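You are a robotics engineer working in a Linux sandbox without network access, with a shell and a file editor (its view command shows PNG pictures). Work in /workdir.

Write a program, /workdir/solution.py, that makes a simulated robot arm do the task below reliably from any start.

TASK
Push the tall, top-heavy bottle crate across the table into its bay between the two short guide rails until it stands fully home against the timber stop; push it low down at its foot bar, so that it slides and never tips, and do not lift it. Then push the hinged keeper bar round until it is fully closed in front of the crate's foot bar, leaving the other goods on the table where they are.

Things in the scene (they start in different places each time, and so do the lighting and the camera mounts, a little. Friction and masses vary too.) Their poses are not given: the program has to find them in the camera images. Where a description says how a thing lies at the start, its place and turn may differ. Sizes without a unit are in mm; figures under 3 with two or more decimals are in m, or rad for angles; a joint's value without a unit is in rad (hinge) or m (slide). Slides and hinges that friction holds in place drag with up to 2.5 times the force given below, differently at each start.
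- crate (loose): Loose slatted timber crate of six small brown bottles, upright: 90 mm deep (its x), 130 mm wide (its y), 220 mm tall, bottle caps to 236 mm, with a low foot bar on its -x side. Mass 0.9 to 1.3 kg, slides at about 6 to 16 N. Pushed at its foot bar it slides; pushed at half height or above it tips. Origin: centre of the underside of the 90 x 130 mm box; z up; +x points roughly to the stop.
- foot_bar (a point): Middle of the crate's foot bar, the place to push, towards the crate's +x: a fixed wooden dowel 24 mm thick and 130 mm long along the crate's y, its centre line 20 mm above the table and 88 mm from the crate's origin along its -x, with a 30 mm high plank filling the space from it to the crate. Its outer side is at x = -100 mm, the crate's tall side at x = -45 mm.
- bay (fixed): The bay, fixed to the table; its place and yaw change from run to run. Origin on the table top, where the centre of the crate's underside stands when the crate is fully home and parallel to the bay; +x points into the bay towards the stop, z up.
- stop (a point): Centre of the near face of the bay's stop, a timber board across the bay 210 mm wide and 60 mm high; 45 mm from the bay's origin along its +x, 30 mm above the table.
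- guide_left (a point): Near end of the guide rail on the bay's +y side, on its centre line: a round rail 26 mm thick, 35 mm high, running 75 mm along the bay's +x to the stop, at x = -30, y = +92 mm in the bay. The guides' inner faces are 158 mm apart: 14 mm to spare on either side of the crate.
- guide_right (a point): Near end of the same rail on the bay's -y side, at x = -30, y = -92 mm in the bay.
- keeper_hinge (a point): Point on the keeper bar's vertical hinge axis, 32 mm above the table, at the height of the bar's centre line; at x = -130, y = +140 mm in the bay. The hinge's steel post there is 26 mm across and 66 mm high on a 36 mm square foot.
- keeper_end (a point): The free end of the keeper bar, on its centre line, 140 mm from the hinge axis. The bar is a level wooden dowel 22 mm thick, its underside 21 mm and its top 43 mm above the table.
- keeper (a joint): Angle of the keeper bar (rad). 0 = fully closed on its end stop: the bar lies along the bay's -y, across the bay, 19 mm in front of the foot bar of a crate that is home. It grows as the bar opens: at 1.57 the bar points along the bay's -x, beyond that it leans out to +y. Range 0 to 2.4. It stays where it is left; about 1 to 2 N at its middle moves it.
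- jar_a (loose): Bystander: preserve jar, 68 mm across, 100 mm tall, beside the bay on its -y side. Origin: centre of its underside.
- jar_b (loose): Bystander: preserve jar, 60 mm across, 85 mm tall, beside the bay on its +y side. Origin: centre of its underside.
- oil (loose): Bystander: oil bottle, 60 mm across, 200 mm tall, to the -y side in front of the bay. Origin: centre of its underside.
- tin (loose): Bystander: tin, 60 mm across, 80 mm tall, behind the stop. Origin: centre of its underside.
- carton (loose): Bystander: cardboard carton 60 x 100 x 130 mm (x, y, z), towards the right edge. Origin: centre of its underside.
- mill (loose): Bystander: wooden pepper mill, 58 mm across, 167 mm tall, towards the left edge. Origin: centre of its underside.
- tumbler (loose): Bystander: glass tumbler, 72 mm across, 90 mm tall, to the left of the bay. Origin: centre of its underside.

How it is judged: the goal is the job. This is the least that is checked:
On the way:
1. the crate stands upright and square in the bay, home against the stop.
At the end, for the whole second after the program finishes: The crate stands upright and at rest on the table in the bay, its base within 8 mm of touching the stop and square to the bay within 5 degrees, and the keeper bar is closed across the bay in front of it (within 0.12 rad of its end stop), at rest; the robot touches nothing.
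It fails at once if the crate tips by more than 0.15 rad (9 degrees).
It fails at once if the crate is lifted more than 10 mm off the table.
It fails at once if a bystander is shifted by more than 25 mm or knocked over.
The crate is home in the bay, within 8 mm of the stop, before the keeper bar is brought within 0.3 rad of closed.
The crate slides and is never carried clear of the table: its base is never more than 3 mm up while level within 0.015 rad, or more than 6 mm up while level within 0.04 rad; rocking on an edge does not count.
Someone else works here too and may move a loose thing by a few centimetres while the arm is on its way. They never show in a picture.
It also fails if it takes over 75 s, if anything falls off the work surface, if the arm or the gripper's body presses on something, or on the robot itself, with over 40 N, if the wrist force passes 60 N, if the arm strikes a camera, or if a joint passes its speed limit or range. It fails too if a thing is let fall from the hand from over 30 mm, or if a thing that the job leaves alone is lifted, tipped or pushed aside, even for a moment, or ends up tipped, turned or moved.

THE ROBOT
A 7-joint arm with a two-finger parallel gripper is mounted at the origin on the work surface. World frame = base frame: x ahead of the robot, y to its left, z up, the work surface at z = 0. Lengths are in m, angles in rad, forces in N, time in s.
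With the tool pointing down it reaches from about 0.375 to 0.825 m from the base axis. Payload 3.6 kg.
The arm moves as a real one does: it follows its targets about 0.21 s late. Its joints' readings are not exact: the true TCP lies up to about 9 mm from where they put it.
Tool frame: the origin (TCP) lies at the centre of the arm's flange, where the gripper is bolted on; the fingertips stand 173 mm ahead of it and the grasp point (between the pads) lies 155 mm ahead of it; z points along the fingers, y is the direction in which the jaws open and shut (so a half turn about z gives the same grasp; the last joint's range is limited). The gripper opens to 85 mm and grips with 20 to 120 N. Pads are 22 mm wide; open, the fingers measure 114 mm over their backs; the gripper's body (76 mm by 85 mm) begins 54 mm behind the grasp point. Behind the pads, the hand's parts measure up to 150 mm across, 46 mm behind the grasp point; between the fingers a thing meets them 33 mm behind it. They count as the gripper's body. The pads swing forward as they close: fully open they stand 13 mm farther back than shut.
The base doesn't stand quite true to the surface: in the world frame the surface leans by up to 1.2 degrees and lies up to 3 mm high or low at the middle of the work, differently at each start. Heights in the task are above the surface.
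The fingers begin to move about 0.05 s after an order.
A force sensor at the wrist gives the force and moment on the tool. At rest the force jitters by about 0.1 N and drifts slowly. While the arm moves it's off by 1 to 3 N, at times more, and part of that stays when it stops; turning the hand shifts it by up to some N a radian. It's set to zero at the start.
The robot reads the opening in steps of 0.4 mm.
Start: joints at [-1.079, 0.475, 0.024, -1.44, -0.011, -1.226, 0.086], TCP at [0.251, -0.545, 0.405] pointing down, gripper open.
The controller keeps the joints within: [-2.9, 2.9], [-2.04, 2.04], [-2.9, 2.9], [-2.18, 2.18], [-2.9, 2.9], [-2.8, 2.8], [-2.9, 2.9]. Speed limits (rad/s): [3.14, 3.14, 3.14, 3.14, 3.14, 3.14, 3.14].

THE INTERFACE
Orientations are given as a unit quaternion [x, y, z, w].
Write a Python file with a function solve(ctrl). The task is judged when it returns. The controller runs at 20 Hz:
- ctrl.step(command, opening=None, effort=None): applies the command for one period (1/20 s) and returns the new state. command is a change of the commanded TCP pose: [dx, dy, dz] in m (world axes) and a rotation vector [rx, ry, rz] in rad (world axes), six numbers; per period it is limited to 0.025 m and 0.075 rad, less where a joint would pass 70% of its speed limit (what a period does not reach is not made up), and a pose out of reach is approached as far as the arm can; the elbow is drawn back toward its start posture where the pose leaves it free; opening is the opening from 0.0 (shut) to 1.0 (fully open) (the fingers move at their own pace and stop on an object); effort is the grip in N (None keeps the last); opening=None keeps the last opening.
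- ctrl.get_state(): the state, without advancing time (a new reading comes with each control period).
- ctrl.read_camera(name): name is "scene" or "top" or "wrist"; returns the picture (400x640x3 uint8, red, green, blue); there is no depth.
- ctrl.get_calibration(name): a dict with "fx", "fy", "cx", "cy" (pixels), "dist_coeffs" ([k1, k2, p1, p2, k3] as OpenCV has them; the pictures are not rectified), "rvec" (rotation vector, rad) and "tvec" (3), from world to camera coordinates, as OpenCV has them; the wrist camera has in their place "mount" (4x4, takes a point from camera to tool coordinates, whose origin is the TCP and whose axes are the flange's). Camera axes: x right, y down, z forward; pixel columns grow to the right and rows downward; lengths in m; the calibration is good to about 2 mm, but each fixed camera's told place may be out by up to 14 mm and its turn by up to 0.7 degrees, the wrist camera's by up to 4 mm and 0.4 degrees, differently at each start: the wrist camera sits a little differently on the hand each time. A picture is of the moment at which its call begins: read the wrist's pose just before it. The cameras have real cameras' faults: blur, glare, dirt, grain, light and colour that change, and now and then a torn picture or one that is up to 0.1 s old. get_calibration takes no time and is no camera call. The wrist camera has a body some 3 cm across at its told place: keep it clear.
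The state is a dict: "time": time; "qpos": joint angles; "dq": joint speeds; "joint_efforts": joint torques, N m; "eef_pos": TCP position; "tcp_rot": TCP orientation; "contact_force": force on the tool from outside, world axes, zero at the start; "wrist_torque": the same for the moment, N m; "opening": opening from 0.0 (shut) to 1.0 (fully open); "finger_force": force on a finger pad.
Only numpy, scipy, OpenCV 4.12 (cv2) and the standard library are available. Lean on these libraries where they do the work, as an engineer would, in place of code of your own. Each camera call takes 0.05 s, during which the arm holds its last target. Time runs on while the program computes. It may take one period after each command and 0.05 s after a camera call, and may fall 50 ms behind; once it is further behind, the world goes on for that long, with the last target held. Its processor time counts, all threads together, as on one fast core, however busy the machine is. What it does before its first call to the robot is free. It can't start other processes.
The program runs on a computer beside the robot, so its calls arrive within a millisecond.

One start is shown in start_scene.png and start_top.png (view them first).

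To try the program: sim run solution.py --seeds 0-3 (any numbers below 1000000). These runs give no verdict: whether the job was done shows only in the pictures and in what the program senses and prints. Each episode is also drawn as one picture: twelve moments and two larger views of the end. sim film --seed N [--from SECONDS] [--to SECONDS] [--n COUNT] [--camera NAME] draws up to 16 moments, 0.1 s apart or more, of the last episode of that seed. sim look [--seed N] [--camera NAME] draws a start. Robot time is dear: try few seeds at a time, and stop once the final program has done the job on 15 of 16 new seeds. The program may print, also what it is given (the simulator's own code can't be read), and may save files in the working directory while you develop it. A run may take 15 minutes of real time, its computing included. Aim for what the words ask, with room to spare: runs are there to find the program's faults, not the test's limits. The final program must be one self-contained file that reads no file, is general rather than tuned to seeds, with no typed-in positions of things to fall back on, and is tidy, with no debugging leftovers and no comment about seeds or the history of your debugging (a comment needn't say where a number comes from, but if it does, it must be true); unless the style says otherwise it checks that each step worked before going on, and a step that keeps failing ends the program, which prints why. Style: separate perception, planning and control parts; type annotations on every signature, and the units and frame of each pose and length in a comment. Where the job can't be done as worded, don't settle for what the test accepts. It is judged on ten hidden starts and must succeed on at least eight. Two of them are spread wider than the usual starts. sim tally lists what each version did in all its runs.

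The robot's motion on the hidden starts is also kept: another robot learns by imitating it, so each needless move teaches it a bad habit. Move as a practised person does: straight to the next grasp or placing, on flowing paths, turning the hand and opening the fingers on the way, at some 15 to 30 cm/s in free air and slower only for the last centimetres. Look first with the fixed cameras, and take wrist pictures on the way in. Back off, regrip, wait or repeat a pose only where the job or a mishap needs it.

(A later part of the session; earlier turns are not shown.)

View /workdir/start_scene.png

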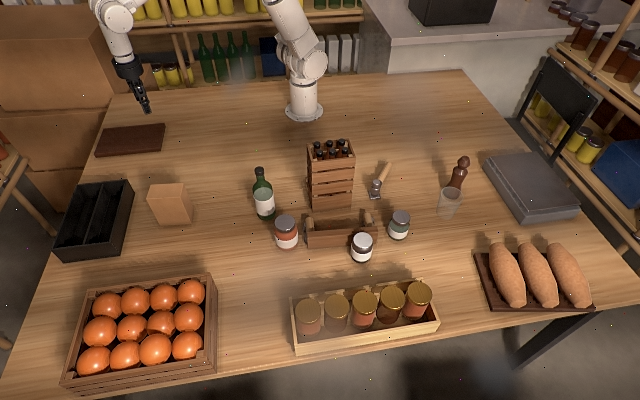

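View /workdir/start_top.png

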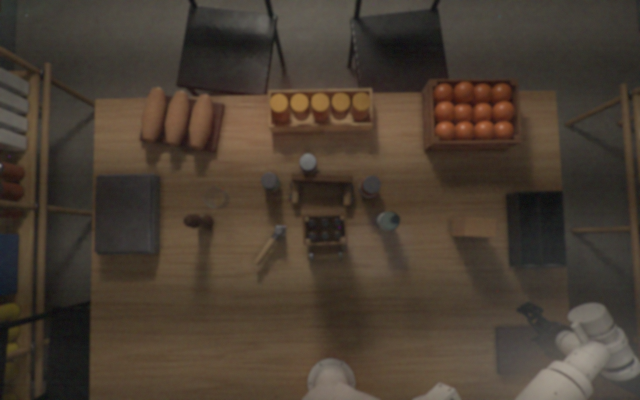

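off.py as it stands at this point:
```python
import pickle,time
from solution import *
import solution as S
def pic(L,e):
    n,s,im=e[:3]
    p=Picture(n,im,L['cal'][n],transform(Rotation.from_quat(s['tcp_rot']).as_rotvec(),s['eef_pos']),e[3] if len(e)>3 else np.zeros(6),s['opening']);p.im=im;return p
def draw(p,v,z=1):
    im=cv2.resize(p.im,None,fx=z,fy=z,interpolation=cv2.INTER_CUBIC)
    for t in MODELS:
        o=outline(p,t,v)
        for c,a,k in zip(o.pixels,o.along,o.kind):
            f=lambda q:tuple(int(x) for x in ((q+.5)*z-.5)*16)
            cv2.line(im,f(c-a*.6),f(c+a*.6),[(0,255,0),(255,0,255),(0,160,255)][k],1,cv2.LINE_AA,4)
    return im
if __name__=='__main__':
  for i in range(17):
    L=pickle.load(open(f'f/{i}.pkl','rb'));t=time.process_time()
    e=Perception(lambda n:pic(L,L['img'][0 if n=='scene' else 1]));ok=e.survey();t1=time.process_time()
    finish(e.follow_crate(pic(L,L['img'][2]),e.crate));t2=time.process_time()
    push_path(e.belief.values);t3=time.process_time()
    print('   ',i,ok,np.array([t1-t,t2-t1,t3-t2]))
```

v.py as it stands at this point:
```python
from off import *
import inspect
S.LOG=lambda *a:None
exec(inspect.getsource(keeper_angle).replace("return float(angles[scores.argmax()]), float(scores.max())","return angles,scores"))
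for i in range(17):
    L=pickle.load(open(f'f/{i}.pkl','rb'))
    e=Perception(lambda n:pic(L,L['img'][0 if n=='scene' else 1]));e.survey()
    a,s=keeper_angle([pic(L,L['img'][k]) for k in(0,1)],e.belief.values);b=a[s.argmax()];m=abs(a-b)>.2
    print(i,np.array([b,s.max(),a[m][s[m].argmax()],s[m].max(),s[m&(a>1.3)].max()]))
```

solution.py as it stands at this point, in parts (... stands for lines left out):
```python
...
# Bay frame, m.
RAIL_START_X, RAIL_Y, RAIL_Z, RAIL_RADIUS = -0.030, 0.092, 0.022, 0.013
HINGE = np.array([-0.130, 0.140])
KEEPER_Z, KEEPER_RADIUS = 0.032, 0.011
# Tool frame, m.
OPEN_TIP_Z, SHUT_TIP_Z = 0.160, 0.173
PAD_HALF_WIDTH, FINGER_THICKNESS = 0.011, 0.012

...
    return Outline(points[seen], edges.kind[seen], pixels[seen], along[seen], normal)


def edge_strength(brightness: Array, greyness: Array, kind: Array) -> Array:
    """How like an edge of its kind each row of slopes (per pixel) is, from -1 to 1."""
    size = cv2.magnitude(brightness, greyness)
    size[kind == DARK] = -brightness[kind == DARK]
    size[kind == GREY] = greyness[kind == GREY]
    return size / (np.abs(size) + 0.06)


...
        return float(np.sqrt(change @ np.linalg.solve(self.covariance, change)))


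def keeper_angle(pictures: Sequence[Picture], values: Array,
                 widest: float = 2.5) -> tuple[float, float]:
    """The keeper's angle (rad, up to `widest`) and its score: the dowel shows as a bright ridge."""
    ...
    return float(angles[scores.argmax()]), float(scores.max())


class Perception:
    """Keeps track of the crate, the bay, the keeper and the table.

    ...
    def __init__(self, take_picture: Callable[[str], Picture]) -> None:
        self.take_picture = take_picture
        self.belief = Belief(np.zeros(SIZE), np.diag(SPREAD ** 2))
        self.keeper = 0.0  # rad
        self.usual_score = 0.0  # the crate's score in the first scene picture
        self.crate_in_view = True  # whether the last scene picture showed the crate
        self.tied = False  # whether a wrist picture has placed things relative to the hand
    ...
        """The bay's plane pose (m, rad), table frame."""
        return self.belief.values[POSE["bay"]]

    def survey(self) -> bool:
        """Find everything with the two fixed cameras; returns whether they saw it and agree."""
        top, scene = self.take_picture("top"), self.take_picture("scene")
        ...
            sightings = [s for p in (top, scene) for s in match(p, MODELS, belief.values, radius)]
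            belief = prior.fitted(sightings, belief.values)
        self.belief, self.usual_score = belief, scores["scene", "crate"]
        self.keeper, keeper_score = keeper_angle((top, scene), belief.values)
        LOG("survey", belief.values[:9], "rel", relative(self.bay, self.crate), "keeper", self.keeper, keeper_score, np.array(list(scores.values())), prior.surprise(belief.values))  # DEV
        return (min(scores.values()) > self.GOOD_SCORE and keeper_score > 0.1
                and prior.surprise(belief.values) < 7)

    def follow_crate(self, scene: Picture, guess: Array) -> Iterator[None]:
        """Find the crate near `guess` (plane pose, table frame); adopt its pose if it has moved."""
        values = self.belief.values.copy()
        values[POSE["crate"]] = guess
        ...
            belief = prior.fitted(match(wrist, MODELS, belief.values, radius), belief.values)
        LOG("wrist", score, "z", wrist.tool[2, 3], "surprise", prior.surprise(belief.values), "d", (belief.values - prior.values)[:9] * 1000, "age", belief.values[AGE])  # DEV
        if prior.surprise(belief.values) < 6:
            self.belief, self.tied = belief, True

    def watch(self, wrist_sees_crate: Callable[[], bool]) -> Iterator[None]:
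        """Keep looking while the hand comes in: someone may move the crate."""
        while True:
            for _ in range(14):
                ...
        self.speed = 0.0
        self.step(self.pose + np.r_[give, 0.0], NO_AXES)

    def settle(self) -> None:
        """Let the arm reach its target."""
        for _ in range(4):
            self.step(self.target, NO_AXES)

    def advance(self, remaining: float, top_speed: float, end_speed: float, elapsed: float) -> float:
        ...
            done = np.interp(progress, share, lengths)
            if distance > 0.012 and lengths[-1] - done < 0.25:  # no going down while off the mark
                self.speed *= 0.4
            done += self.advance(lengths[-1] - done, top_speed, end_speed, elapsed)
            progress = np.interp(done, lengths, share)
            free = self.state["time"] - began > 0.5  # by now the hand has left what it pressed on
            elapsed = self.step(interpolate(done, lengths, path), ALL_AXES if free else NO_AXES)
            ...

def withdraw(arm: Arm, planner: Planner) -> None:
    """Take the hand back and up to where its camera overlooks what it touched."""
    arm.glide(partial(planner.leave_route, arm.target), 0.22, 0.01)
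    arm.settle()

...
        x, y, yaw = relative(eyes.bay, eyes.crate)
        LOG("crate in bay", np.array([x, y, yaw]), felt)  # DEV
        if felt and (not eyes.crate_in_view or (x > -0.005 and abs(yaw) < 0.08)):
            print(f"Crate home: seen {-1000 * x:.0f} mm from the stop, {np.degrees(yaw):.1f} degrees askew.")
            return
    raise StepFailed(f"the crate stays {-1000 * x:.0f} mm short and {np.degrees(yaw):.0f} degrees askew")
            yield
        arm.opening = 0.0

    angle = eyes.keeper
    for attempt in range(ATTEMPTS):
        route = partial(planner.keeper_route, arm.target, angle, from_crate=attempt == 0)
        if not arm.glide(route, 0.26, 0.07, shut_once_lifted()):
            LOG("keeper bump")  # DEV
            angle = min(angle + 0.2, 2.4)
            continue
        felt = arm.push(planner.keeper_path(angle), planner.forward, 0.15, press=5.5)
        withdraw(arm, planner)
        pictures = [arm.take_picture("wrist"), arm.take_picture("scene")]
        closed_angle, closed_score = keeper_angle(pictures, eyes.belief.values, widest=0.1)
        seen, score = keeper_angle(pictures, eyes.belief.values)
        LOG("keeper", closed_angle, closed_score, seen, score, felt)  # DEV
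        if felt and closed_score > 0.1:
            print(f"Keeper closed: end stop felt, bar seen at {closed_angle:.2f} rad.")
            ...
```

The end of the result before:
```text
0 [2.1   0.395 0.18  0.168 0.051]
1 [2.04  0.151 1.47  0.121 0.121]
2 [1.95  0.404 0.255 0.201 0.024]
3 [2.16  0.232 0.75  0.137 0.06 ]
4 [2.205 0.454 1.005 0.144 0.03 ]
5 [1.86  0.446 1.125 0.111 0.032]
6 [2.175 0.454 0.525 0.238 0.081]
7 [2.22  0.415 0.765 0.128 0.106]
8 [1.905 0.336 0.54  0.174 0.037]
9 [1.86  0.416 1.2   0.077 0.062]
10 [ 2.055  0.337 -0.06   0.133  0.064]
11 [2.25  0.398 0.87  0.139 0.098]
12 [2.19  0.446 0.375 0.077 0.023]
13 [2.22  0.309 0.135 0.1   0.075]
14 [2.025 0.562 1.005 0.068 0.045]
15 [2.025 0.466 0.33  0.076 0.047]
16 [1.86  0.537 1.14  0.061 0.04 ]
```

```bash
cd /workdir; export OPENBLAS_NUM_THREADS=1; cat > e7.py <<'E'
exec(open('ed.py').read())
between("def keeper_angle","class Perception",'''KEEPER_ANGLES = np.arange(-0.09, 2.5, 0.015)  # rad


def keeper_evidence(picture: Picture, values: Array) -> Array:
    """For each of KEEPER_ANGLES, the sum and the count of the picture's signs of the keeper there.

    The dowel shows as a ridge that is brighter along its middle than at either side.
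    """
    angle, radius, aside = np.meshgrid(KEEPER_ANGLES, np.arange(0.045, 0.136, 0.009),
                                       (-0.012, 0.0, 0.012), indexing="ij")
    x, y = turn((aside, -radius), -angle)
    points = np.stack([x + HINGE[0], y + HINGE[1], np.full_like(x, KEEPER_Z)], axis=-1)
    pixels = project(picture, "bay", points, values)
    middles = apply(thing_to_world("bay", values), points[:, :, 1]).reshape(-1, 3)
    eye = np.linalg.inv(picture.from_world(values))[:3, 3]
    seen = picture.shows(pixels).all(axis=2) & ~hidden(middles, eye, values).reshape(x.shape[:2])
    samples = cv2.remap(picture.features, np.float32(pixels.reshape(len(x), -1, 2)), None,
                        cv2.INTER_LINEAR)
    light = samples[..., 0].reshape(x.shape)
    rise = light[..., [1]] - light[..., [0, 2]]
    ridge = (rise / (np.abs(rise) + 0.1)).mean(axis=2)
    return np.array([(seen * ridge).sum(axis=1), seen.sum(axis=1)])


def keeper_angle(evidence: Array, least: float, most: float) -> tuple[float, float]:
    """The likeliest keeper angle (rad) within a range, and its score."""
    scores = evidence[0] / (evidence[1] + 3)
    best = np.where((least <= KEEPER_ANGLES) & (KEEPER_ANGLES <= most), scores, -1.0).argmax()
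    return float(KEEPER_ANGLES[best]), float(scores[best])


''')
rep("        self.keeper = 0.0  # rad\n","        self.open_keeper = np.zeros((2, len(KEEPER_ANGLES)))  # evidence pooled over the pictures\n")
rep("    def survey(self)",'''    @property
    def keeper(self) -> tuple[float, float]:
        """Angle (rad) and score of the keeper as it starts; the crate is in the way of small angles."""
        return keeper_angle(self.open_keeper, 1.2, 2.5)

    def survey(self)''')
rep("        self.keeper, keeper_score = keeper_angle((top, scene), belief.values)\n","        self.open_keeper = keeper_evidence(top, belief.values) + keeper_evidence(scene, belief.values)\n")
rep("self.keeper, keeper_score, np","self.keeper, np")
between("        return (min(scores.values())","\n    def follow_crate","        return min(scores.values()) > self.GOOD_SCORE and prior.surprise(belief.values) < 7\n")
rep("            self.belief, self.tied = belief, True\n","            self.belief, self.tied = belief, True\n            yield\n            self.open_keeper += keeper_evidence(wrist, belief.values)\n")
rep("    angle = eyes.keeper\n","    angle, score = eyes.keeper\n    LOG(\"open keeper\", angle, score)  # DEV\n    if score < 0.08:\n        angle = KEEPER_RANGE  # not made out: sweep all of its range\n")
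rep("min(angle + 0.2, 2.4)","min(angle + 0.3, KEEPER_RANGE)")
rep("KEEPER_Z, KEEPER_RADIUS = 0.032, 0.011\n","KEEPER_Z, KEEPER_RADIUS = 0.032, 0.011\nKEEPER_RANGE = 2.4  # rad\n")
between("        pictures = [arm.take_picture(\"wrist\")","        LOG(\"keeper\"",'''        evidence = sum(keeper_evidence(arm.take_picture(name), eyes.belief.values)
                       for name in ("wrist", "scene"))
        closed_angle, closed_score = keeper_angle(evidence, -0.1, 0.1)
        seen, score = keeper_angle(evidence, -0.1, 2.5)
''')
rep("            done += self.advance(lengths[-1] - done, top_speed, end_speed, elapsed)\n            progress","            remaining = max(0.0, lengths[-1] - done)\n            done += self.advance(remaining, min(top_speed, end_speed + 1.5 * remaining), end_speed, elapsed)\n            progress")
rep("0.26, 0.07, shut","0.26, 0.05, shut")
rep("arm.target), 0.22, 0.01)","arm.target), 0.22, 0.08)")
rep("    def settle(self) -> None:\n        \"\"\"Let the arm reach its target.\"\"\"\n        for _ in range(4):","    def settle(self) -> None:\n        \"\"\"Let the arm reach its target.\"\"\"\n        self.speed = 0.0\n        for _ in range(5):")
open('solution.py','w').write(s)
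E
python3 e7.py; sim run solution.py --seeds 1,3,8,11 > o.txt; grep -Ev "waited 1 | scene 0| wrist 0" o.txt; cat > v.py <<'E'
from off import *
import sys
S.LOG=lambda *a:None
for f in sys.argv[1:]:
    L=pickle.load(open(f,'rb'));I=L['img']
    e=Perception(lambda n:pic(L,I[1 if n=='scene' else 0]));e.survey()
    def m():
        a,s=e.keeper;sc=e.open_keeper[0]/(e.open_keeper[1]+3);return np.array([a,s,sc[(abs(KEEPER_ANGLES-a)>.2)&(KEEPER_ANGLES>1.2)].max()])
    o=[m()]
    for x in I:
        if x[0]=='wrist' and x[1]['time']<6: finish(e.tie_to_hand(pic(L,x)));o.append(m())
    print(f,*o)
E
python3 v.py r/2[0-9]*.pkl
```

```text
seed 1: ran (14.04 s, 0.19 s of it while the program computed)
  peaks (forces smoothed over 0.04 s; joint_speed as a share of its limit): {'wrist_N': 15.53, 'joint_speed': 0.51}
  printed:
    0.29 survey [ 0.547 -0.003  0.148  0.673  0.025  0.178  0.004  0.015 -0.007] rel [-0.129 -0.004 -0.03 ] keeper (2.04, 0.14896087884902953) [0.388 0.346 0.354 0.425] 2.7896
    0.29 half turn -3.1416
    4.09 at crate [-0.129 -0.004 -0.031] draw 0.0 table [-0.     0.014 -0.009] [ 0.118  0.535 -0.132 -2.133  0.14  -0.486  2.87 ]
    4.09 plan clearance 0.01 yaw range -0.0308 0.0039 end [-0.    -0.001  0.   ] -0.0028
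    6.99 stop True short 0.0043 lift 0.0 force [-11.053  -0.081   6.993] drag [-1.436 -0.491 -1.59 ]
    7.09 crate in bay [0.    0.002 0.014] True
    Crate home: seen -0 mm from the stop, 0.8 degrees askew.
    7.09 open keeper 2.01 0.1168
    11.29 stop True short 0.0062 lift 0.0 force [-9.931  1.586  6.383] drag [-1.485  1.705  0.592]
    12.74 keeper -0.015 0.5609 -0.015 0.5609 True
    Keeper closed: end stop felt, bar seen at -0.01 rad.
    r/2563812611.pkl
seed 3: ran (14.99 s, 0.19 s of it while the program computed)
  peaks (forces smoothed over 0.04 s; joint_speed as a share of its limit): {'wrist_N': 16.5, 'joint_speed': 0.55}
  printed:
    0.29 survey [ 0.507 -0.023 -0.096  0.643 -0.014  0.03   0.002 -0.008 -0.003] rel [-0.137 -0.004 -0.126] keeper (2.145, 0.22569008827209472) [0.411 0.377 0.335 0.356] 1.6063
    0.29 half turn -3.1416
    4.14 at crate [-0.137 -0.004 -0.13 ] draw 0.0 table [ 0.001 -0.009 -0.006] [ 0.38   0.56  -0.396 -2.176  0.454 -0.485  2.843]
    4.14 plan clearance 0.009 yaw range -0.1295 0.0 end [-0.    -0.001  0.   ] -0.0048
    7.59 stop True short -0.0005 lift 0.0 force [-12.475   0.633   8.684] drag [-3.5   -0.056  3.634]
    7.69 crate in bay [-0.002  0.     0.007] True
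    Crate home: seen 2 mm from the stop, 0.4 degrees askew.
    7.69 open keeper 2.175 0.137
    12.24 stop True short 0.0025 lift 0.0 force [-8.573  4.16   4.615] drag [-1.72  1.91  1.36]
    13.69 keeper -0.015 0.3503 -0.015 0.3503 True
    Keeper closed: end stop felt, bar seen at -0.01 rad.
    r/2562206821.pkl
seed 8: ran (14.27 s, 0.17 s of it while the program computed)
  peaks (forces smoothed over 0.04 s; joint_speed as a share of its limit): {'wrist_N': 15.31, 'joint_speed': 0.48}
  printed:
    0.28 survey [ 0.564  0.11   0.061  0.667  0.127  0.109 -0.009  0.007 -0.005] rel [-0.105 -0.006 -0.048] keeper (1.9049999999999998, 0.3374448013305664) [0.421 0.372 0.403 0.377] 2.248
    0.28 half turn -3.1416
    4.47 at crate [-0.105 -0.006 -0.049] draw 0.0 table [-0.01   0.008 -0.006] [ 0.657  0.661 -0.47  -1.994  0.511 -0.607  2.888]
    4.47 plan clearance 0.009 yaw range -0.0493 0.0022 end [-0.    -0.001  0.   ] -0.0042
    7.17 stop True short 0.0013 lift 0.0 force [-10.319  -0.024   5.452] drag [-1.455 -0.06  -1.757]
    7.28 crate in bay [-0.     0.002  0.002] True
    Crate home: seen 0 mm from the stop, 0.1 degrees askew.
    7.28 open keeper 1.935 0.192
    11.53 stop True short 0.0044 lift 0.0 force [-9.436  3.139  5.67 ] drag [-1.999  2.107  0.046]
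    12.97 keeper -0.03 0.3501 -0.03 0.3501 True
    Keeper closed: end stop felt, bar seen at -0.03 rad.
    r/2564889700.pkl
seed 11: ran (15.61 s, 0.26 s of it while the program computed)
  peaks (forces smoothed over 0.04 s; joint_speed as a share of its limit): {'wrist_N': 15.7, 'joint_speed': 0.28}
  printed:
    0.36 survey [ 0.511  0.065 -0.337  0.64   0.024 -0.185 -0.005  0.002 -0.005] rel [-0.135  0.017 -0.153] keeper (2.25, 0.39467559814453124) [0.297 0.325 0.425 0.402] 1.8786
    0.36 half turn 3.1416
    5.56 at crate [-0.135  0.017 -0.155] draw 0.0 table [-0.008 -0.003 -0.01 ] [ 0.385  0.522 -0.014 -2.173  0.015 -0.451 -2.437]
    5.56 plan clearance 0.0113 yaw range -0.1546 0.0 end [-0.  0.  0.] 0.005
    8.61 stop True short 0.0051 lift 0.0 force [-11.819   1.037   7.22 ] drag [-1.868  0.221 -1.641]
    8.71 crate in bay [-0.    -0.001 -0.02 ] True
    Crate home: seen 0 mm from the stop, -1.2 degrees askew.
    8.71 open keeper 2.31 0.1958
    12.86 stop True short 0.0056 lift 0.0 force [-6.652  7.563  4.114] drag [-1.672  3.421  1.197]
    14.31 keeper 0.0 0.2586 0.0 0.2586 True
    Keeper closed: end stop felt, bar seen at 0.00 rad.
    r/2566335813.pkl
seed 1 drawn, picture: /workdir/pics/film_41_1.png
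seed 3 drawn, picture: /workdir/pics/film_41_3.png
seed 8 drawn, picture: /workdir/pics/film_41_8.png
seed 11 drawn, picture: /workdir/pics/film_41_11.png
4 run
r/2036378597.pkl [2.19  0.454 0.107] [2.205 0.373 0.115] [2.205 0.283 0.114]
r/2039167855.pkl [1.95  0.402 0.112] [1.98  0.363 0.125] [1.995 0.314 0.149] [1.995 0.314 0.149]
r/2041260792.pkl [1.86  0.425 0.059] [1.875 0.27  0.081] [1.905 0.207 0.088] [1.92  0.111 0.09 ]
r/2042805920.pkl [1.845 0.448 0.075] [1.875 0.376 0.066] [1.875 0.371 0.069] [1.89  0.302 0.076]
r/2178724329.pkl [2.055 0.335 0.065] [2.055 0.335 0.065] [2.055 0.321 0.065] [2.07  0.249 0.059] [2.07  0.205 0.079] [2.07  0.205 0.079]
r/2197154923.pkl [2.22  0.422 0.102] [2.22  0.422 0.102] [2.22  0.422 0.102] [2.22  0.422 0.106] [2.22  0.422 0.114] [2.22  0.422 0.114]
r/2254744996.pkl [2.1   0.396 0.048] [2.115 0.281 0.057]
r/2374324016.pkl [2.055 0.335 0.065] [2.055 0.335 0.065] [2.07  0.201 0.054] [2.085 0.166 0.069] [2.085 0.139 0.1  ] [2.085 0.139 0.1  ]
r/2468461115.pkl [1.86  0.425 0.059] [1.89  0.231 0.054] [1.89  0.196 0.08 ] [1.905 0.173 0.102] [1.905 0.148 0.111] [1.905 0.147 0.111] [1.905 0.147 0.111]
r/2562206821.pkl [2.145 0.226 0.084] [2.145 0.226 0.084] [2.145 0.226 0.084] [2.16  0.178 0.074] [2.175 0.137 0.074] [2.175 0.137 0.074]
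r/2563812611.pkl [2.04  0.149 0.116] [2.04  0.149 0.116] [2.01  0.128 0.097] [2.01  0.122 0.103] [2.01  0.117 0.103]
r/2564889700.pkl [1.905 0.337 0.047] [1.905 0.337 0.047] [1.92  0.283 0.051] [1.92  0.235 0.045] [1.935 0.192 0.043] [1.935 0.192 0.043]
r/2566335813.pkl [2.25  0.395 0.136] [2.265 0.315 0.147] [2.28  0.239 0.151] [2.31  0.196 0.155]
```

```bash
cd /workdir; export OPENBLAS_NUM_THREADS=1; cat > v.py <<'E'
from off import *
S.LOG=lambda *a:None
A=KEEPER_ANGLES
def smp(p,v,radii,asides):
    an,r,s=np.meshgrid(A,radii,asides,indexing='ij');x,y=turn((s,-r),-an)
    px=project(p,'bay',np.stack([x+HINGE[0],y+HINGE[1],0*x+KEEPER_Z],-1),v)
    return cv2.remap(p.features,np.float32(px.reshape(len(A),-1,2)),None,cv2.INTER_LINEAR).reshape(*x.shape,2)
sat=lambda x,k:x/(abs(x)+k)
R=[]
for i in range(17):
  L=pickle.load(open(f'f/{i}.pkl','rb'))
  for j in(0,2):
    e=Perception(lambda n:pic(L,L['img'][j if n=='scene' else j+1]));e.survey();v=e.belief.values
    ridge=e.open_keeper[0]/(e.open_keeper[1]+3);fer=0;warm=0
    for k in(j,j+1):
        p=pic(L,L['img'][k]);g=smp(p,v,[.026,.030,.034],[-.004,0,.004])[...,1].mean((1,2));w=smp(p,v,[.05,.06],[0])[...,1].mean((1,2))
        fer=fer+sat(g-np.median(w),.2)/2
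        f=smp(p,v,np.arange(.045,.136,.009),[-.016,0,.016])[...,1];warm=warm+sat(f[...,[0,2]]-f[...,[1]],.1).mean((1,2))/2
    R.append((e.keeper[0],ridge,fer,warm))
for a,b in((0,0),(.3,0),(.6,0),(1,0),(0,.3),(.6,.3),(.6,.6)):
    M=[];D=[]
    for t,r,f,w in R:
        s=r+a*f+b*w;m=abs(A-t)<=.2;M.append(s[m].max()-s[~m&(A>1.2)].max());D.append(A[np.where(A>1.2,s,-9).argmax()]-t)
    print(a,b,np.sort(M)[:7],np.abs(D).max())
E
python3 v.py
```

```text
0 0 [0.03  0.032 0.14  0.144 0.233 0.236 0.27 ] 0.0
0.3 0 [0.118 0.119 0.236 0.236 0.248 0.261 0.315] 0.0
0.6 0 [0.155 0.16  0.236 0.238 0.261 0.278 0.326] 0.015000000000000124
1 0 [0.173 0.181 0.234 0.241 0.279 0.3   0.341] 0.015000000000000124
0 0.3 [0.128 0.133 0.215 0.223 0.242 0.251 0.29 ] 0.015000000000000124
0.6 0.3 [0.284 0.287 0.35  0.356 0.365 0.366 0.378] 0.015000000000000124
0.6 0.6 [0.298 0.377 0.387 0.391 0.422 0.422 0.424] 0.029999999999999805
```

```bash
cd /workdir; export OPENBLAS_NUM_THREADS=1; cat > e8.py <<'E'
exec(open('ed.py').read())
between("def keeper_evidence","class Perception",'''def sample_keeper(picture: Picture, values: Array, radii: Sequence[float],
                  asides: Sequence[float]) -> tuple[Array, Array]:
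    """Features where the keeper would be, by angle, radius (m) and offset from its middle (m).

    Also returns, by angle and radius, whether the picture shows that place.
    """
    angle, radius, aside = np.meshgrid(KEEPER_ANGLES, radii, asides, indexing="ij")
    x, y = turn((aside, -radius), -angle)
    points = np.stack([x + HINGE[0], y + HINGE[1], np.full_like(x, KEEPER_Z)], axis=-1)
    pixels = project(picture, "bay", points, values)
    middles = apply(thing_to_world("bay", values), points.mean(axis=2)).reshape(-1, 3)
    eye = np.linalg.inv(picture.from_world(values))[:3, 3]
    seen = picture.shows(pixels).all(axis=2) & ~hidden(middles, eye, values).reshape(x.shape[:2])
    samples = cv2.remap(picture.features, np.float32(pixels.reshape(len(x), -1, 2)), None,
                        cv2.INTER_LINEAR)
    return samples.reshape(*x.shape, 2), seen


def dowel_scores(pictures: Sequence[Picture], values: Array) -> Array:
    """Score of each keeper angle: the dowel is brighter and warmer than what lies beside it."""
    total, count = 0.0, 3
    for picture in pictures:
        samples, seen = sample_keeper(picture, values, np.arange(0.045, 0.136, 0.009),
                                      (-0.013, 0.0, 0.013))
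        ridge = saturate(samples[:, :, [1]] - samples[:, :, [0, 2]], 0.1).mean(axis=2) @ (1.0, -0.3)
        total, count = total + (seen * ridge).sum(axis=1), count + seen.sum(axis=1)
    return total / count


def ferrule_scores(picture: Picture, values: Array) -> Array:
    """Score of each keeper angle: the steel ferrule at the hinge is greyer than the wood beyond."""
    steel, _ = sample_keeper(picture, values, (0.026, 0.030, 0.034), (-0.004, 0.0, 0.004))
    wood, _ = sample_keeper(picture, values, (0.050, 0.060), (0.0,))
    return saturate(steel[..., 1].mean(axis=(1, 2)) - np.median(wood[..., 1]), 0.2)


def best_angle(scores: Array, least: float, most: float) -> tuple[float, float]:
    """The keeper angle (rad) that scores best within a range, and its score."""
    best = np.where((least <= KEEPER_ANGLES) & (KEEPER_ANGLES <= most), scores, -9.0).argmax()
    return float(KEEPER_ANGLES[best]), float(scores[best])


''')
rep("def edge_strength",'''def saturate(size: Array, half: float) -> Array:
    """Squash into -1 to 1, so that no single strong contrast decides; `half` gives 0.5."""
    return size / (np.abs(size) + half)


def edge_strength''')
rep("return size / (np.abs(size) + 0.06)","return saturate(size, 0.06)")
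between("        self.open_keeper = np.zeros","        self.usual_score = 0.0","        self.keeper = KEEPER_RANGE  # its angle at the start (rad)\n")
between("    @property\n    def keeper","    def survey","")
rep("        self.open_keeper = keeper_evidence(top, belief.values) + keeper_evidence(scene, belief.values)\n",'''        signs = dowel_scores((top, scene), belief.values)
        signs += 0.3 * (ferrule_scores(top, belief.values) + ferrule_scores(scene, belief.values))
        self.keeper, _ = best_angle(signs, 1.2, 2.5)  # the crate is in the way of smaller angles
''')
rep("min(scores.values()) > self.GOOD_SCORE and","min(scores.values()) > 0.2 and")
rep("            yield\n            self.open_keeper += keeper_evidence(wrist, belief.values)\n","")
between("    angle, score = eyes.keeper","    for attempt in","    angle = eyes.keeper\n")
between("        evidence = sum(","        LOG(\"keeper\"",'''        scores = dowel_scores([arm.take_picture("wrist"), arm.take_picture("scene")], eyes.belief.values)
        closed_angle, closed_score = best_angle(scores, -0.1, 0.1)
        seen, score = best_angle(scores, -0.1, 2.5)
''')
rep("{-1000 * x:.0f} mm from the stop","{max(0.0, -1000 * x):.0f} mm from the stop")
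open('solution.py','w').write(s)
E
python3 e8.py; python3 off.py 2>&1 | head -3; cat > v.py <<'E'
from off import *
import glob
S.LOG=lambda *a:None
o=[]
for i in range(17):
    L=pickle.load(open(f'f/{i}.pkl','rb'))
    e=Perception(lambda n:pic(L,L['img'][0 if n=='scene' else 1]));o.append((e.survey(),e.keeper))
print(np.array(o).T)
for f in sorted(glob.glob('r/2*.pkl')):
    L=pickle.load(open(f,'rb'));I=L['img']
    if I[-2][0]=='wrist' and I[-2][1]['opening']<.1:
        s=dowel_scores([pic(L,x) for x in I[-2:]],L['v']);print(np.array([*best_angle(s,-.1,.1),*best_angle(s,.2,2.5)]))
E
python3 v.py; cp solution.py devsol.py; sed -i '/# DEV$/d' solution.py; sed -n '/^class Perception/,$p' solution.py; awk 'length>100{print FILENAME":"FNR": "length}' solution.py | wc -l
```

```text
0.00 survey [ 0.536 -0.032 -0.113  0.638 -0.069 -0.202  0.012  0.005 -0.   ] rel [-0.107  0.016  0.09 ] keeper 2.1 [0.349 0.342 0.375 0.377] 2.1053
0.00 scene 0.3958 [-0.001  0.     0.006]
Traceback (most recent call last):
[[1.    1.    1.    1.    1.    1.    1.    1.    1.    1.    1.    1.    1.    1.    1.    1.    1.   ]
 [2.1   2.04  1.965 2.145 2.22  1.86  2.175 2.22  1.92  1.86  2.04  2.235 2.19  2.22  2.025 2.025 1.86 ]]
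[-0.045  0.607  0.225  0.321]
[-0.09   0.299  0.3    0.143]
[0.015 0.56  1.455 0.088]
[0.03  0.406 1.32  0.112]
[-0.015  0.418  0.24   0.343]
[0.    0.443 0.285 0.257]
[0.015 0.563 1.41  0.075]
[-0.03   0.373  0.3    0.212]
[-0.015  0.664  2.01   0.096]
[-0.015  0.335  0.33   0.233]
[0.    0.228 0.51  0.116]
class Perception:
    """Keeps track of the crate, the bay, the keeper and the table.

    The methods that yield do so between pieces of work, so that the arm can move meanwhile.
    """

    GOOD_SCORE = 0.25

    def __init__(self, take_picture: Callable[[str], Picture]) -> None:
        self.take_picture = take_picture
        self.belief = Belief(np.zeros(SIZE), np.diag(SPREAD ** 2))
        self.keeper = KEEPER_RANGE  # its angle at the start (rad)
        self.usual_score = 0.0  # the crate's score in the first scene picture
        self.crate_in_view = True  # whether the last scene picture showed the crate
        self.tied = False  # whether a wrist picture has placed things relative to the hand

    @property
    def crate(self) -> Array:
        """The crate's plane pose (m, rad), table frame."""
        return self.belief.values[POSE["crate"]]

    @property
    def bay(self) -> Array:
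        """The bay's plane pose (m, rad), table frame."""
        return self.belief.values[POSE["bay"]]

    def survey(self) -> bool:
        """Find everything with the two fixed cameras; returns whether they saw it and agree."""
        top, scene = self.take_picture("top"), self.take_picture("scene")
        values = np.zeros(SIZE)
        values[POSE["crate"]] = *TABLE_PIVOT[:2], 0.0
        values[POSE["bay"]] = 10.0, 0.0, 0.0  # out of the way until the crate is found
        values, _ = search(top, "crate", values, (0.18, 0.28), 0.008, np.linspace(-0.6, 0.6, 9))
        values[POSE["bay"]] = compose(values[POSE["crate"]], (0.14, 0.0, 0.0))
        values, _ = search(top, "bay", values, (0.09, 0.12), 0.006, np.linspace(-0.56, 0.56, 15))
        sightings, scores = [], {}
        for picture, reach in ((top, (0.009, 0.009)), (scene, (0.048, 0.039))):
            found = values
            for thing in MODELS:
                found, score = search(picture, thing, found, reach, 0.003, np.linspace(-0.08, 0.08, 5))
                scores[picture.name, thing] = score
            sightings += match(picture, MODELS, found, 2.0)
            if picture is top:
                values = found
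        prior = Belief(values, np.diag(SPREAD ** 2))
        belief = prior.fitted(sightings, prior.fitted(sightings, values).values)
        for radius in (2.0, 1.5):
            sightings = [s for p in (top, scene) for s in match(p, MODELS, belief.values, radius)]
            belief = prior.fitted(sightings, belief.values)
        self.belief, self.usual_score = belief, scores["scene", "crate"]
        signs = dowel_scores((top, scene), belief.values)
        signs += 0.3 * (ferrule_scores(top, belief.values) + ferrule_scores(scene, belief.values))
        self.keeper, _ = best_angle(signs, 1.2, 2.5)  # the crate is in the way of smaller angles
        return min(scores.values()) > 0.2 and prior.surprise(belief.values) < 7

    def follow_crate(self, scene: Picture, guess: Array) -> Iterator[None]:
        """Find the crate near `guess` (plane pose, table frame); adopt its pose if it has moved."""
        values = self.belief.values.copy()
        values[POSE["crate"]] = guess
        found, score = search(scene, "crate", values, (0.006, 0.006), 0.002, (0.0,))
        self.crate_in_view = score > self.GOOD_SCORE
        if score < 0.8 * self.usual_score:
            for turns in np.linspace(-0.35, 0.35, 15).reshape(3, 5):
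                yield
                wide = search(scene, "crate", values, (0.07, 0.07), 0.004, turns)
                if wide[1] > score + 0.02:
                    found, score = wide
        self.crate_in_view = score > self.GOOD_SCORE
        yield
        if self.crate_in_view:
            belief = prior = self.belief.forgetting(POSE["crate"], found)
            for radius in (2.0, 1.5):
                belief = prior.fitted(match(scene, ["crate"], belief.values, radius), belief.values)
            change = relative(self.crate, belief.values[POSE["crate"]])
            if np.hypot(*change[:2]) > 0.004 or abs(change[2]) > 0.04:
                self.belief = belief

    def tie_to_hand(self, wrist: Picture) -> Iterator[None]:
        """Use a wrist picture of the crate to place everything relative to the hand."""
        prior = self.belief.forgetting(slice(ARM_ERROR.start, SIZE), np.zeros(SIZE))
        found, score = search(wrist, "crate", prior.values, (0.030, 0.030), 0.002, (-0.03, 0.0, 0.03))
        if score < 0.12:
            return
        yield
        belief = prior.fitted(match(wrist, ["crate"], found, 5.0), prior.values)
        for radius in (4.0, 2.5):
            belief = prior.fitted(match(wrist, MODELS, belief.values, radius), belief.values)
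        if prior.surprise(belief.values) < 6:
            self.belief, self.tied = belief, True

    def watch(self, wrist_sees_crate: Callable[[], bool]) -> Iterator[None]:
        """Keep looking while the hand comes in: someone may move the crate."""
        while True:
            for _ in range(14):
                yield
                if wrist_sees_crate():
                    break
            wrist = self.take_picture("wrist") if wrist_sees_crate() else None
            yield
            yield from self.follow_crate(self.take_picture("scene"), self.crate)
            yield
            if wrist and self.crate_in_view:
                yield from self.tie_to_hand(wrist)


# ======================================================================================
# Planning
# ======================================================================================

# Heights of the TCP above the estimated table (m). That estimate runs about 5 mm low.
PUSH_HEIGHT = OPEN_TIP_Z + 0.018
KEEPER_HEIGHT = SHUT_TIP_Z + 0.020
HOVER_HEIGHT = SHUT_TIP_Z + 0.046  # shut fingertips just above the foot bar
# Places of the hand along the crate's x (m, crate frame).
PUSH_X = FOOT_BAR_X - FOOT_BAR_RADIUS - PAD_HALF_WIDTH  # fingers against the foot bar
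DRAW_X = FOOT_BAR_X - 0.005  # fingertips on top of it
STAND_OFF = 0.020  # gap to the foot bar (m) where the push begins
LEVER = 0.085  # distance from the hinge (m) at which the keeper is pushed
KEEPER_GAP = 0.016  # gap to the keeper (m) where its sweep begins
SAFE_GAP = 0.0055  # least planned gap (m) between the crate and the rails
FOOTPRINT = (FOOT_BAR_X - FOOT_BAR_RADIUS, -CRATE_HALF_WIDTH), CRATE_BOX[1]  # m, crate frame
JOINT_SPARE = 0.29  # by how much (rad) the last joint's usable range falls short of a half turn


def spline_basis(controls: int, samples: int) -> Array:
    """Matrix that takes control points to samples of their clamped cubic B-spline."""
    knots = np.r_[np.zeros(3), np.linspace(0, 1, controls - 2), np.ones(3)]
    return BSpline.design_matrix(np.linspace(0, 1, samples), knots, 3).toarray()


def box_distance(x: Array, y: Array, low: Sequence[float], high: Sequence[float]) -> Array:
    """Signed distance (m) of plane points from a rectangle in the same frame."""
    out_x, out_y = np.maximum(low[0] - x, x - high[0]), np.maximum(low[1] - y, y - high[1])
    outside = np.hypot(np.maximum(out_x, 0), np.maximum(out_y, 0))
    return outside + np.minimum(np.maximum(out_x, out_y), 0)


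def clearances(x: Array, y: Array, yaw: Array) -> Array:
    """Gaps (m) between the crate at these plane poses (bay frame) and the rails."""
    inner = RAIL_Y - RAIL_RADIUS
    gaps = []
    for side in (-1, 1):
        corner_x, corner_y = turn((CRATE_HALF_DEPTH, side * CRATE_HALF_WIDTH), yaw)
        gaps += [box_distance(x + corner_x, side * (y + corner_y), (RAIL_START_X, inner), (1, 1)),
                 box_distance(*turn((RAIL_START_X - x, side * inner - y), -yaw), *FOOTPRINT)]
    return np.concatenate(gaps, axis=-1)


def front_offset(pose: Array) -> float:
    """How far (m) the front of a crate at this plane pose (bay frame) is off the bay's middle."""
    return float(pose[1] + CRATE_HALF_DEPTH * np.sin(pose[2]))


def push_offset(start: Array) -> float:
    """Where to push (m, crate's y) a crate at this plane pose (bay frame).

    Pushing off centre, on the side where its front sticks out, steers it in more sharply.
    """
    return float(np.clip(0.5 * front_offset(start), -0.009, 0.009))


def plan_push(start: Array) -> Array:
    """Plane poses of the crate (n, 3; m, rad, bay frame) from `start` to home.

    Two fingers carry the crate with them as long as the push force stays inside their friction
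    cone and its line passes between them. The force follows from an ellipsoid model of the
    crate's friction on the table.
    """
    pressure_x = 0.008  # centre of pressure while sliding; m, crate frame
    gyration = 0.070  # radius over which the table's friction acts (m)
    offset = push_offset(start)
    basis = spline_basis(9, 48)
    share = np.linspace(0.0, 1.0, len(basis))
    x = min(start[0], -0.01) * (1 - 0.5 * share - 0.5 * share ** 2)
    scale = np.array([[0.01], [0.1]])  # units of the free control points: m, rad

    def path(free: Array) -> tuple[Array, Array]:
        controls = np.zeros((*free.shape[:-1], 2, basis.shape[1]))
        controls[..., 0] = start[1:]
        controls[..., 1:-1] = free.reshape(*free.shape[:-1], 2, -1) * scale
        controls[..., 0, -1] = controls[..., 0, -2]
        curves = controls @ basis.T
        return curves[..., 0, :], curves[..., 1, :]

    def costs(free: Array) -> Array:
        y, yaw = path(free)
        ahead, aside = turn((np.diff(x), np.diff(y)), -yaw[..., 1:])
        ahead = np.maximum(ahead, 1e-4)
        bend = np.diff(yaw) / ahead  # rad/m
        slant = aside / ahead + bend * pressure_x  # of the force, from the crate's x
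        # Where the force's line crosses the foot bar, from midway between the fingers (m).
        crossing = -bend * gyration ** 2 - slant * (pressure_x - PUSH_X - PAD_HALF_WIDTH) - offset
        gaps = clearances(x, y, yaw)
        to_hinge = box_distance(*turn((HINGE[0] - x, HINGE[1] - y), -yaw), *FOOTPRINT)
        return np.concatenate([
            (crossing + offset) / 0.03, slant / 0.2, bend / 3.0, np.diff(bend), np.diff(slant) / 0.1,
            y[..., -6:] / 0.003, yaw[..., -6:] / 0.02,
            np.maximum(np.abs(crossing) - 0.036, 0) / 0.0002,
            np.maximum(np.abs(slant) - 0.45, 0) / 0.003,
            np.maximum(0.026 - to_hinge, 0) / 0.001,
            np.maximum(0.010 - gaps, 0) / 0.002,
            np.maximum(0.006 - gaps, 0) / 0.0004], axis=-1)

    def jacobian(free: Array) -> Array:
        return (costs(free + 1e-5 * np.eye(len(free))) - costs(free)).T / 1e-5

    guess = (start[1:, None] / scale * np.linspace(0.9, 0.0, basis.shape[1] - 2)).ravel()
    best = least_squares(costs, guess, jacobian, ftol=1e-4, max_nfev=60).x
    return np.column_stack([x, *path(best)])


def plan_draw(start: Array) -> float:
    """How far (m) a crate at this plane pose (bay frame) must come back before it can be steered in.

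    Drawn straight back by the middle of its foot bar, the crate straightens as a trailer does.
    """
    if start[0] > -0.055 and abs(start[2]) < 0.1:  # between the rails already
        return 0.0
    for back in (0.0, 0.020, 0.035, 0.050, 0.065):
        bar = compose(start, (DRAW_X, 0.0, 0.0)) - back * EX
        bar[2] *= np.exp(-back / 0.145)
        drawn = compose(bar, (-DRAW_X, 0.0, 0.0))
        if drawn[0] < -0.150 or clearances(*plan_push(drawn).T).min() >= SAFE_GAP:
            break
    return back


class Planner:
    """Turns the latest estimate into routes (spline control points) and paths of hand poses."""

    def __init__(self, eyes: Perception) -> None:
        self.eyes = eyes
        self.may_draw = True
        self.judged: tuple[Array, float] | None = None  # pose in the bay, and its plan_draw
        # The hand makes its half turn the long way round if that spares the elbow a wide swing.
        nearest = PUSH_X - STAND_OFF - 0.015 - self.draw_distance
        long_way = (self.twist(compose(eyes.crate, (nearest, 0.0, 0.0))) > JOINT_SPARE
                    and self.twist(compose(eyes.bay, (PUSH_X, 0.0, 0.0))) > 0.15)
        self.half_turn = np.pi if long_way else -np.pi

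    @staticmethod
    def twist(place: Array) -> float:
        """The last joint's angle (rad), half turn aside, with the hand low at a plane pose (world).

        Near the base the elbow is at its limit and has to swing out, which lowers that angle.
        """
        swing = 8.5 * max(0.0, 0.42 - float(np.hypot(*place[:2])))
        return float(np.arctan2(place[1], place[0]) + 0.11 - swing - place[2])

    @property
    def draw_distance(self) -> float:
        """How far (m) the crate has to be drawn back; zero if it can be pushed as it stands."""
        if not self.may_draw:
            return 0.0
        start = relative(self.eyes.bay, self.eyes.crate)
        if self.judged is None or np.any(np.abs(start - self.judged[0]) > (0.003, 0.002, 0.03)):
            self.judged = start, plan_draw(start)
        return self.judged[1]

    @property
    def forward(self) -> Array:
        """Unit vector (world) into the bay, as a change of hand pose."""
        return np.array([*turn((1.0, 0.0), self.eyes.bay[2]), 0.0, 0.0])

    def hand_pose(self, frame: Array, local: Sequence[float], height: float) -> Array:
        """Hand pose `height` (m) above the plane pose `local` of `frame` (table frame).

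        At a local yaw of zero the jaws lie along the frame's y, the camera on its -x side.
        """
        x, y, yaw = compose(frame, local)
        surface = apply(table_to_world(self.eyes.belief.values), np.array([x, y, 0.0]))
        return np.array([*(surface + height * EZ), yaw + self.half_turn])

    def crate_at(self, hand: Array, grip: Sequence[float]) -> Array:
        """The crate's plane pose (table frame) if a hand pose touches it at `grip` (m, crate x, y)."""
        return compose(np.array([*hand[:2], hand[3] - self.half_turn]), (-grip[0], -grip[1], 0.0))

    def approach_route(self, start: Array) -> Array:
        """From the hand pose `start` to just behind the foot bar, or above it to draw it back."""
        crate = self.eyes.crate
        if self.draw_distance:
            x, aside, height = DRAW_X, 0.0, HOVER_HEIGHT
        else:
            x, aside, height = PUSH_X - STAND_OFF, push_offset(relative(self.eyes.bay, crate)), PUSH_HEIGHT
< truncated lines 301-363 >
...    return np.array([start - back * self.forward + (0.0, 0.0, up, 0.0)
                         for back, up in ((0.0, 0.0), (0.012, 0.0), (0.014, 0.04), (0.010, 0.13))])


# ======================================================================================
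# Control
# ======================================================================================

PERIOD = 0.05  # s
LAGS = 0.21 + PERIOD * np.arange(-2, 3)  # the arm's pose is the mean of its targets this long ago (s)
ACCELERATION = 0.5  # m/s^2
ALL_AXES, LEVEL_AXES, NO_AXES = np.array([(1, 1, 1, 1), (1, 1, 0, 1), (0, 0, 0, 0)])
TURN_RADIUS = 0.2  # m of path that one rad of hand turn counts as


def arc_lengths(path: Array) -> Array:
    """Distance (m) along a path of hand poses, turns included."""
    return np.r_[0.0, np.cumsum(np.linalg.norm(np.diff(path, axis=0) * (1, 1, 1, TURN_RADIUS), axis=1))]


def interpolate(where: float, knots: Array, rows: Array) -> Array:
    """The row that lies at `where` among rows given at rising `knots`."""
    return np.array([np.interp(where, knots, column) for column in rows.T])


class Arm:
    """Moves the upright hand along paths and reads the sensors."""

    def __init__(self, ctrl: Any) -> None:
        self.ctrl = ctrl
        self.state = ctrl.get_state()
        self.previous = self.state
        x, y, _ = Rotation.from_quat(self.state["tcp_rot"]).apply(EX)
        self.target = np.array([*self.state["eef_pos"], np.arctan2(y, x)])  # hand pose wanted now
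        self.sent = self.target  # hand pose that the commands so far add up to
        self.shortfall = np.zeros(4)  # what the arm has failed to make of them
        self.astray = np.zeros(4)  # the part of that which is not made up yet
        self.history = np.r_[self.state["time"], self.sent][None]  # rows of time (s) and `sent`
        self.speed = 0.0  # m/s along the path
        self.opening = 1.0
        self.forces = [self.state["contact_force"]]  # N, world

    @property
    def pose(self) -> Array:
        """Measured hand pose, its yaw within a half turn of the target's."""
        x, y = turn(Rotation.from_quat(self.state["tcp_rot"]).apply(EX), -self.target[3])
        return np.array([*self.state["eef_pos"], self.target[3] + np.arctan2(y, x)])

    def usual_force(self, periods: int = 8, before: int = 0) -> Array:
        """Median wrist force (N, world) over some periods that ended `before` periods ago."""
        return np.median(self.forces[:max(1, len(self.forces) - before)][-periods:], axis=0)

    def take_picture(self, name: str) -> Picture:
        """A picture from one camera, with the hand's pose and motion at that moment."""
        state = self.ctrl.get_state()
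        image = self.ctrl.read_camera(name)
        now, then = (transform(Rotation.from_quat(s["tcp_rot"]).as_rotvec(), s["eef_pos"])
                     for s in (state, self.previous))
        moved = np.linalg.inv(then) @ now
        rate = np.r_[Rotation.from_matrix(moved[:3, :3]).as_rotvec(), moved[:3, 3]]
        rate /= max(state["time"] - self.previous["time"], PERIOD)
        return Picture(name, image, self.ctrl.get_calibration(name), now, rate, state["opening"])

    def step(self, target: Array, make_up: Array = ALL_AXES) -> float:
        """Command a hand pose for one period; returns the time (s) since the last command.

        At a joint's limit the arm leaves part of a command out; that is fed back along the axes
        that `make_up` marks, which must be ones that the hand is not pressing along.
        """
        self.target = target
        change = target + self.shortfall - self.sent
        change /= max(1.0, np.linalg.norm(change[:3]) / 0.022, abs(change[3]) / 0.072)
        self.sent = self.sent + change
        fingers = Rotation.from_quat(self.state["tcp_rot"]).apply(EZ)
        righting = 0.06 * np.cross(fingers, -EZ)[:2] * make_up[2]
        self.previous = self.state
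        self.state = self.ctrl.step(np.r_[change[:3], righting, change[3]], opening=self.opening)
        now = self.state["time"]
        self.forces.append(self.state["contact_force"])
        self.history = np.vstack([self.history[-12:], np.r_[now, self.sent]])
        due = np.mean([interpolate(now - lag, self.history[:, 0], self.history[:, 1:]) for lag in LAGS], axis=0)
        self.astray = due - self.pose - self.shortfall
        self.shortfall += 0.2 * self.astray * make_up
        return now - self.previous["time"]

    def halt(self, give: Sequence[float] = (0.0, 0.0, 0.0)) -> None:
        """Cancel the motion still under way and yield by `give` (m, world)."""
        self.speed = 0.0
        self.step(self.pose + np.r_[give, 0.0], NO_AXES)

    def settle(self) -> None:
        """Let the arm reach its target."""
        self.speed = 0.0
        for _ in range(5):
            self.step(self.target, NO_AXES)

    def advance(self, remaining: float, top_speed: float, end_speed: float, elapsed: float) -> float:
        """Distance (m) to cover next, with `remaining` (m) to go; speeds in m/s."""
        braking = np.sqrt(end_speed ** 2 + 2 * 0.6 * ACCELERATION * max(remaining, 0.0))
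        self.speed = min(top_speed, self.speed + ACCELERATION * PERIOD, braking)
        return self.speed * min(elapsed, 2 * PERIOD)

    def glide(self, route: Callable[[], Array], top_speed: float, end_speed: float,
              work: Iterator[None] | None = None) -> bool:
        """Follow the spline of `route`, which may change on the way; speeds in m/s.

        Does one piece of `work` each period. Returns False if the hand met something.
        """
        controls = route()
        basis = spline_basis(len(controls), 120)
        share = np.linspace(0.0, 1.0, len(basis))
        progress, waited, elapsed, began = 0.0, 0, PERIOD, self.state["time"]
        while True:
            change = route() - controls
            distance = np.abs(change * (1, 1, 1, TURN_RADIUS)).max()
            controls = controls + change * min(0.5, 0.009 / (distance + 1e-9))
            path = basis @ controls
            lengths = arc_lengths(path)
            done = np.interp(progress, share, lengths)
            if distance > 0.012 and lengths[-1] - done < 0.25:  # no going down while off the mark
                self.speed *= 0.4
            remaining = max(0.0, lengths[-1] - done)
            done += self.advance(remaining, min(top_speed, end_speed + 1.5 * remaining), end_speed, elapsed)
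            progress = np.interp(done, lengths, share)
            free = self.state["time"] - began > 0.5  # by now the hand has left what it pressed on
            elapsed = self.step(interpolate(done, lengths, path), ALL_AXES if free else NO_AXES)
            if free and np.linalg.norm(self.forces[-1] - self.usual_force(3, 2)) > 12:
                self.halt(0.015 * EZ)
                return False
            waited += progress >= 1.0
            on_track = distance < 0.002 and np.abs(self.astray * (1, 1, 1, TURN_RADIUS)).max() < 0.005
            fingers_ready = abs(self.state["opening"] - self.opening) < 0.1
            if waited and (on_track and fingers_ready or waited > 30):
                return True
            if work:
                next(work, None)

    def push(self, path: Array, forward: Array, top_speed: float, press: float) -> bool:
        """Follow hand poses that bring something to its stop, and creep on until that is felt.

        `forward` is the direction (world) into the stop, which shows as a rise of `press` (N)
        over the drag. A jam ends the push early. Returns whether the stop was felt.
        """
        creep_speed, creep_zone, overrun = 0.014, 0.006, 0.016  # m/s, m, m
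        path = np.vstack([self.target, path[1:], path[-1] + overrun * forward])
        lengths = arc_lengths(path)
        zero, drag = self.usual_force(4), None
        done, elapsed, lift = 0.0, PERIOD, 0.0
        while done < lengths[-1]:
            done += self.advance(lengths[-2] - creep_zone - done, top_speed, creep_speed, elapsed)
            target = interpolate(done, lengths, path) + (0.0, 0.0, lift, 0.0)
            elapsed = self.step(target, ALL_AXES if drag is None else NO_AXES)
            force = self.forces[-1]
            if drag is None and abs(force[2] - zero[2]) > 5:  # on the table, or prying the crate up
                lift = np.clip(lift + 0.0005 * np.sign(force[2] - zero[2]), -0.003, 0.006)
            if drag is None and np.linalg.norm((path[-2] - self.pose)[:2]) < 0.014:
                drag = self.usual_force()
            felt = drag is not None and (drag - force) @ forward[:3] > press
            sliding = done > STAND_OFF + 0.035
            jammed = np.linalg.norm(force - zero) > 25 or (
                sliding and np.linalg.norm(force - self.usual_force(4, 2)) > 12)
            if felt or jammed:
                self.halt(0.002 * (force - zero) / np.linalg.norm(force - zero))
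                return drag is not None
        self.halt()
        return False

    def draw(self, shift: Array, press: float) -> None:
        """Press down with `press` (N), draw what is under the fingertips along, and let go.

        `shift` is a change of hand pose (m, world).
        """
        down, sink = np.array([0.0, 0.0, -1.0, 0.0]), 0.013 * PERIOD  # m per period
        zero, lowest = self.usual_force(4)[2], self.target[2] - 0.022
        while self.forces[-1][2] - zero < 4.0 and self.target[2] > lowest:
            self.step(self.target + sink * down, LEVEL_AXES)
        self.step(self.target - 3 * sink * down, LEVEL_AXES)  # take back the sinking still under way
        lowest = self.target[2] - 0.003
        length, done, self.speed = float(np.linalg.norm(shift)), 0.0, 0.0
        while done < length:
            stride = self.advance(length - done, 0.06, 0.02, PERIOD)
            done += stride
            deeper = min(1.5e-5 * (press + zero - self.forces[-1][2]), self.target[2] - lowest)
            self.step(self.target + shift * stride / length + deeper * down, LEVEL_AXES)
        for rise in (0.0, 0.0, 0.0, 0.001, 0.002, 0.003, 0.003, 0.003):  # m; the arm catches up first
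            self.step(self.target - rise * down, NO_AXES)


# ======================================================================================
# The job
# ======================================================================================

ATTEMPTS = 3


def finish(work: Iterator[None]) -> None:
    """Do all of a piece of perception work at once."""
    for _ in work:
        pass


def withdraw(arm: Arm, planner: Planner) -> None:
    """Take the hand back and up to where its camera overlooks what it touched."""
    arm.glide(partial(planner.leave_route, arm.target), 0.22, 0.08)
    arm.settle()


def push_crate_home(arm: Arm, eyes: Perception, planner: Planner) -> None:
    """Bring the open fingers behind the foot bar and push until the crate stands at the stop."""
    def wrist_sees_crate() -> bool:
        ahead, aside, yaw = relative(planner.crate_at(arm.pose, (0.0, 0.0)), eyes.crate)
        height = arm.pose[2] - PUSH_HEIGHT
        return ahead < 0.22 and abs(aside) < 0.12 and abs(yaw) < 1.0 and height > 0.02

    def look_again(guess: Array) -> None:
        finish(eyes.follow_crate(arm.take_picture("scene"), guess))

    def on_the_way() -> Iterator[None]:
        """Watch the crate, and shut the fingers, once lifted, only if it has to be drawn back."""
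        for _ in eyes.watch(wrist_sees_crate):
            lifted = arm.pose[2] > PUSH_HEIGHT + 0.012
            arm.opening = 0.0 if planner.draw_distance and lifted else 1.0
            yield

    def approach() -> None:
        for _ in range(ATTEMPTS):
            start = arm.target
            arrived = arm.glide(partial(planner.approach_route, start), 0.30, 0.04, on_the_way())
            aimed_at = eyes.crate
            if not (arrived and eyes.crate_in_view):
                look_again(eyes.crate)
            if not eyes.tied:
                withdraw(arm, planner)
                finish(eyes.tie_to_hand(arm.take_picture("wrist")))
            elif arrived and np.allclose(aimed_at, eyes.crate):
                return
        raise StepFailed("the hand cannot find its way to the foot bar")

    for _ in range(ATTEMPTS):
        planner.may_draw = True
        approach()
        if planner.draw_distance:
            arm.draw(-(planner.draw_distance + 0.004) * planner.forward, press=14.0)
            look_again(planner.crate_at(arm.pose, (DRAW_X, 0.0)))
            planner.may_draw = False
            approach()
        aside = push_offset(relative(eyes.bay, eyes.crate))
        felt = arm.push(planner.push_path(), planner.forward, 0.06, press=8.0)
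        look_again(planner.crate_at(arm.pose, (PUSH_X, aside)))
        x, y, yaw = relative(eyes.bay, eyes.crate)
        if felt and (not eyes.crate_in_view or (x > -0.005 and abs(yaw) < 0.08)):
            print(f"Crate home: seen {max(0.0, -1000 * x):.0f} mm from the stop, {np.degrees(yaw):.1f} degrees askew.")
            return
    raise StepFailed(f"the crate stays {-1000 * x:.0f} mm short and {np.degrees(yaw):.0f} degrees askew")


def close_keeper(arm: Arm, eyes: Perception, planner: Planner) -> None:
    """Hop over the keeper, shutting the fingers on the way, and sweep it on to its end stop."""
    def shut_once_lifted() -> Iterator[None]:
        while arm.pose[2] < planner.keeper_pose(0.0)[2]:
            yield
        arm.opening = 0.0

    angle = eyes.keeper
    for attempt in range(ATTEMPTS):
        route = partial(planner.keeper_route, arm.target, angle, from_crate=attempt == 0)
        if not arm.glide(route, 0.26, 0.05, shut_once_lifted()):
            angle = min(angle + 0.3, KEEPER_RANGE)
            continue
        felt = arm.push(planner.keeper_path(angle), planner.forward, 0.15, press=5.5)
        withdraw(arm, planner)
        scores = dowel_scores([arm.take_picture("wrist"), arm.take_picture("scene")], eyes.belief.values)
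        closed_angle, closed_score = best_angle(scores, -0.1, 0.1)
        seen, score = best_angle(scores, -0.1, 2.5)
        if felt and closed_score > 0.1:
            print(f"Keeper closed: end stop felt, bar seen at {closed_angle:.2f} rad.")
            return
        if felt and score < 0.35:
            print("Keeper closed: end stop felt, bar not made out in the pictures.")
            return
        if score > 0.2:
            angle = max(seen, 0.0)
    raise StepFailed(f"the keeper stays open, at about {angle:.2f} rad")


def solve(ctrl: Any) -> None:
    """Do the job, or print why it had to stop."""
    arm = Arm(ctrl)
    eyes = Perception(arm.take_picture)
    try:
        if not any(eyes.survey() for _ in range(2 * ATTEMPTS)):
            raise StepFailed("the fixed cameras do not show the crate, the bay and the keeper")
        planner = Planner(eyes)
        push_crate_home(arm, eyes, planner)
        close_keeper(arm, eyes, planner)
    except StepFailed as failure:
        print(f"Stopped: {failure}.")
24
```

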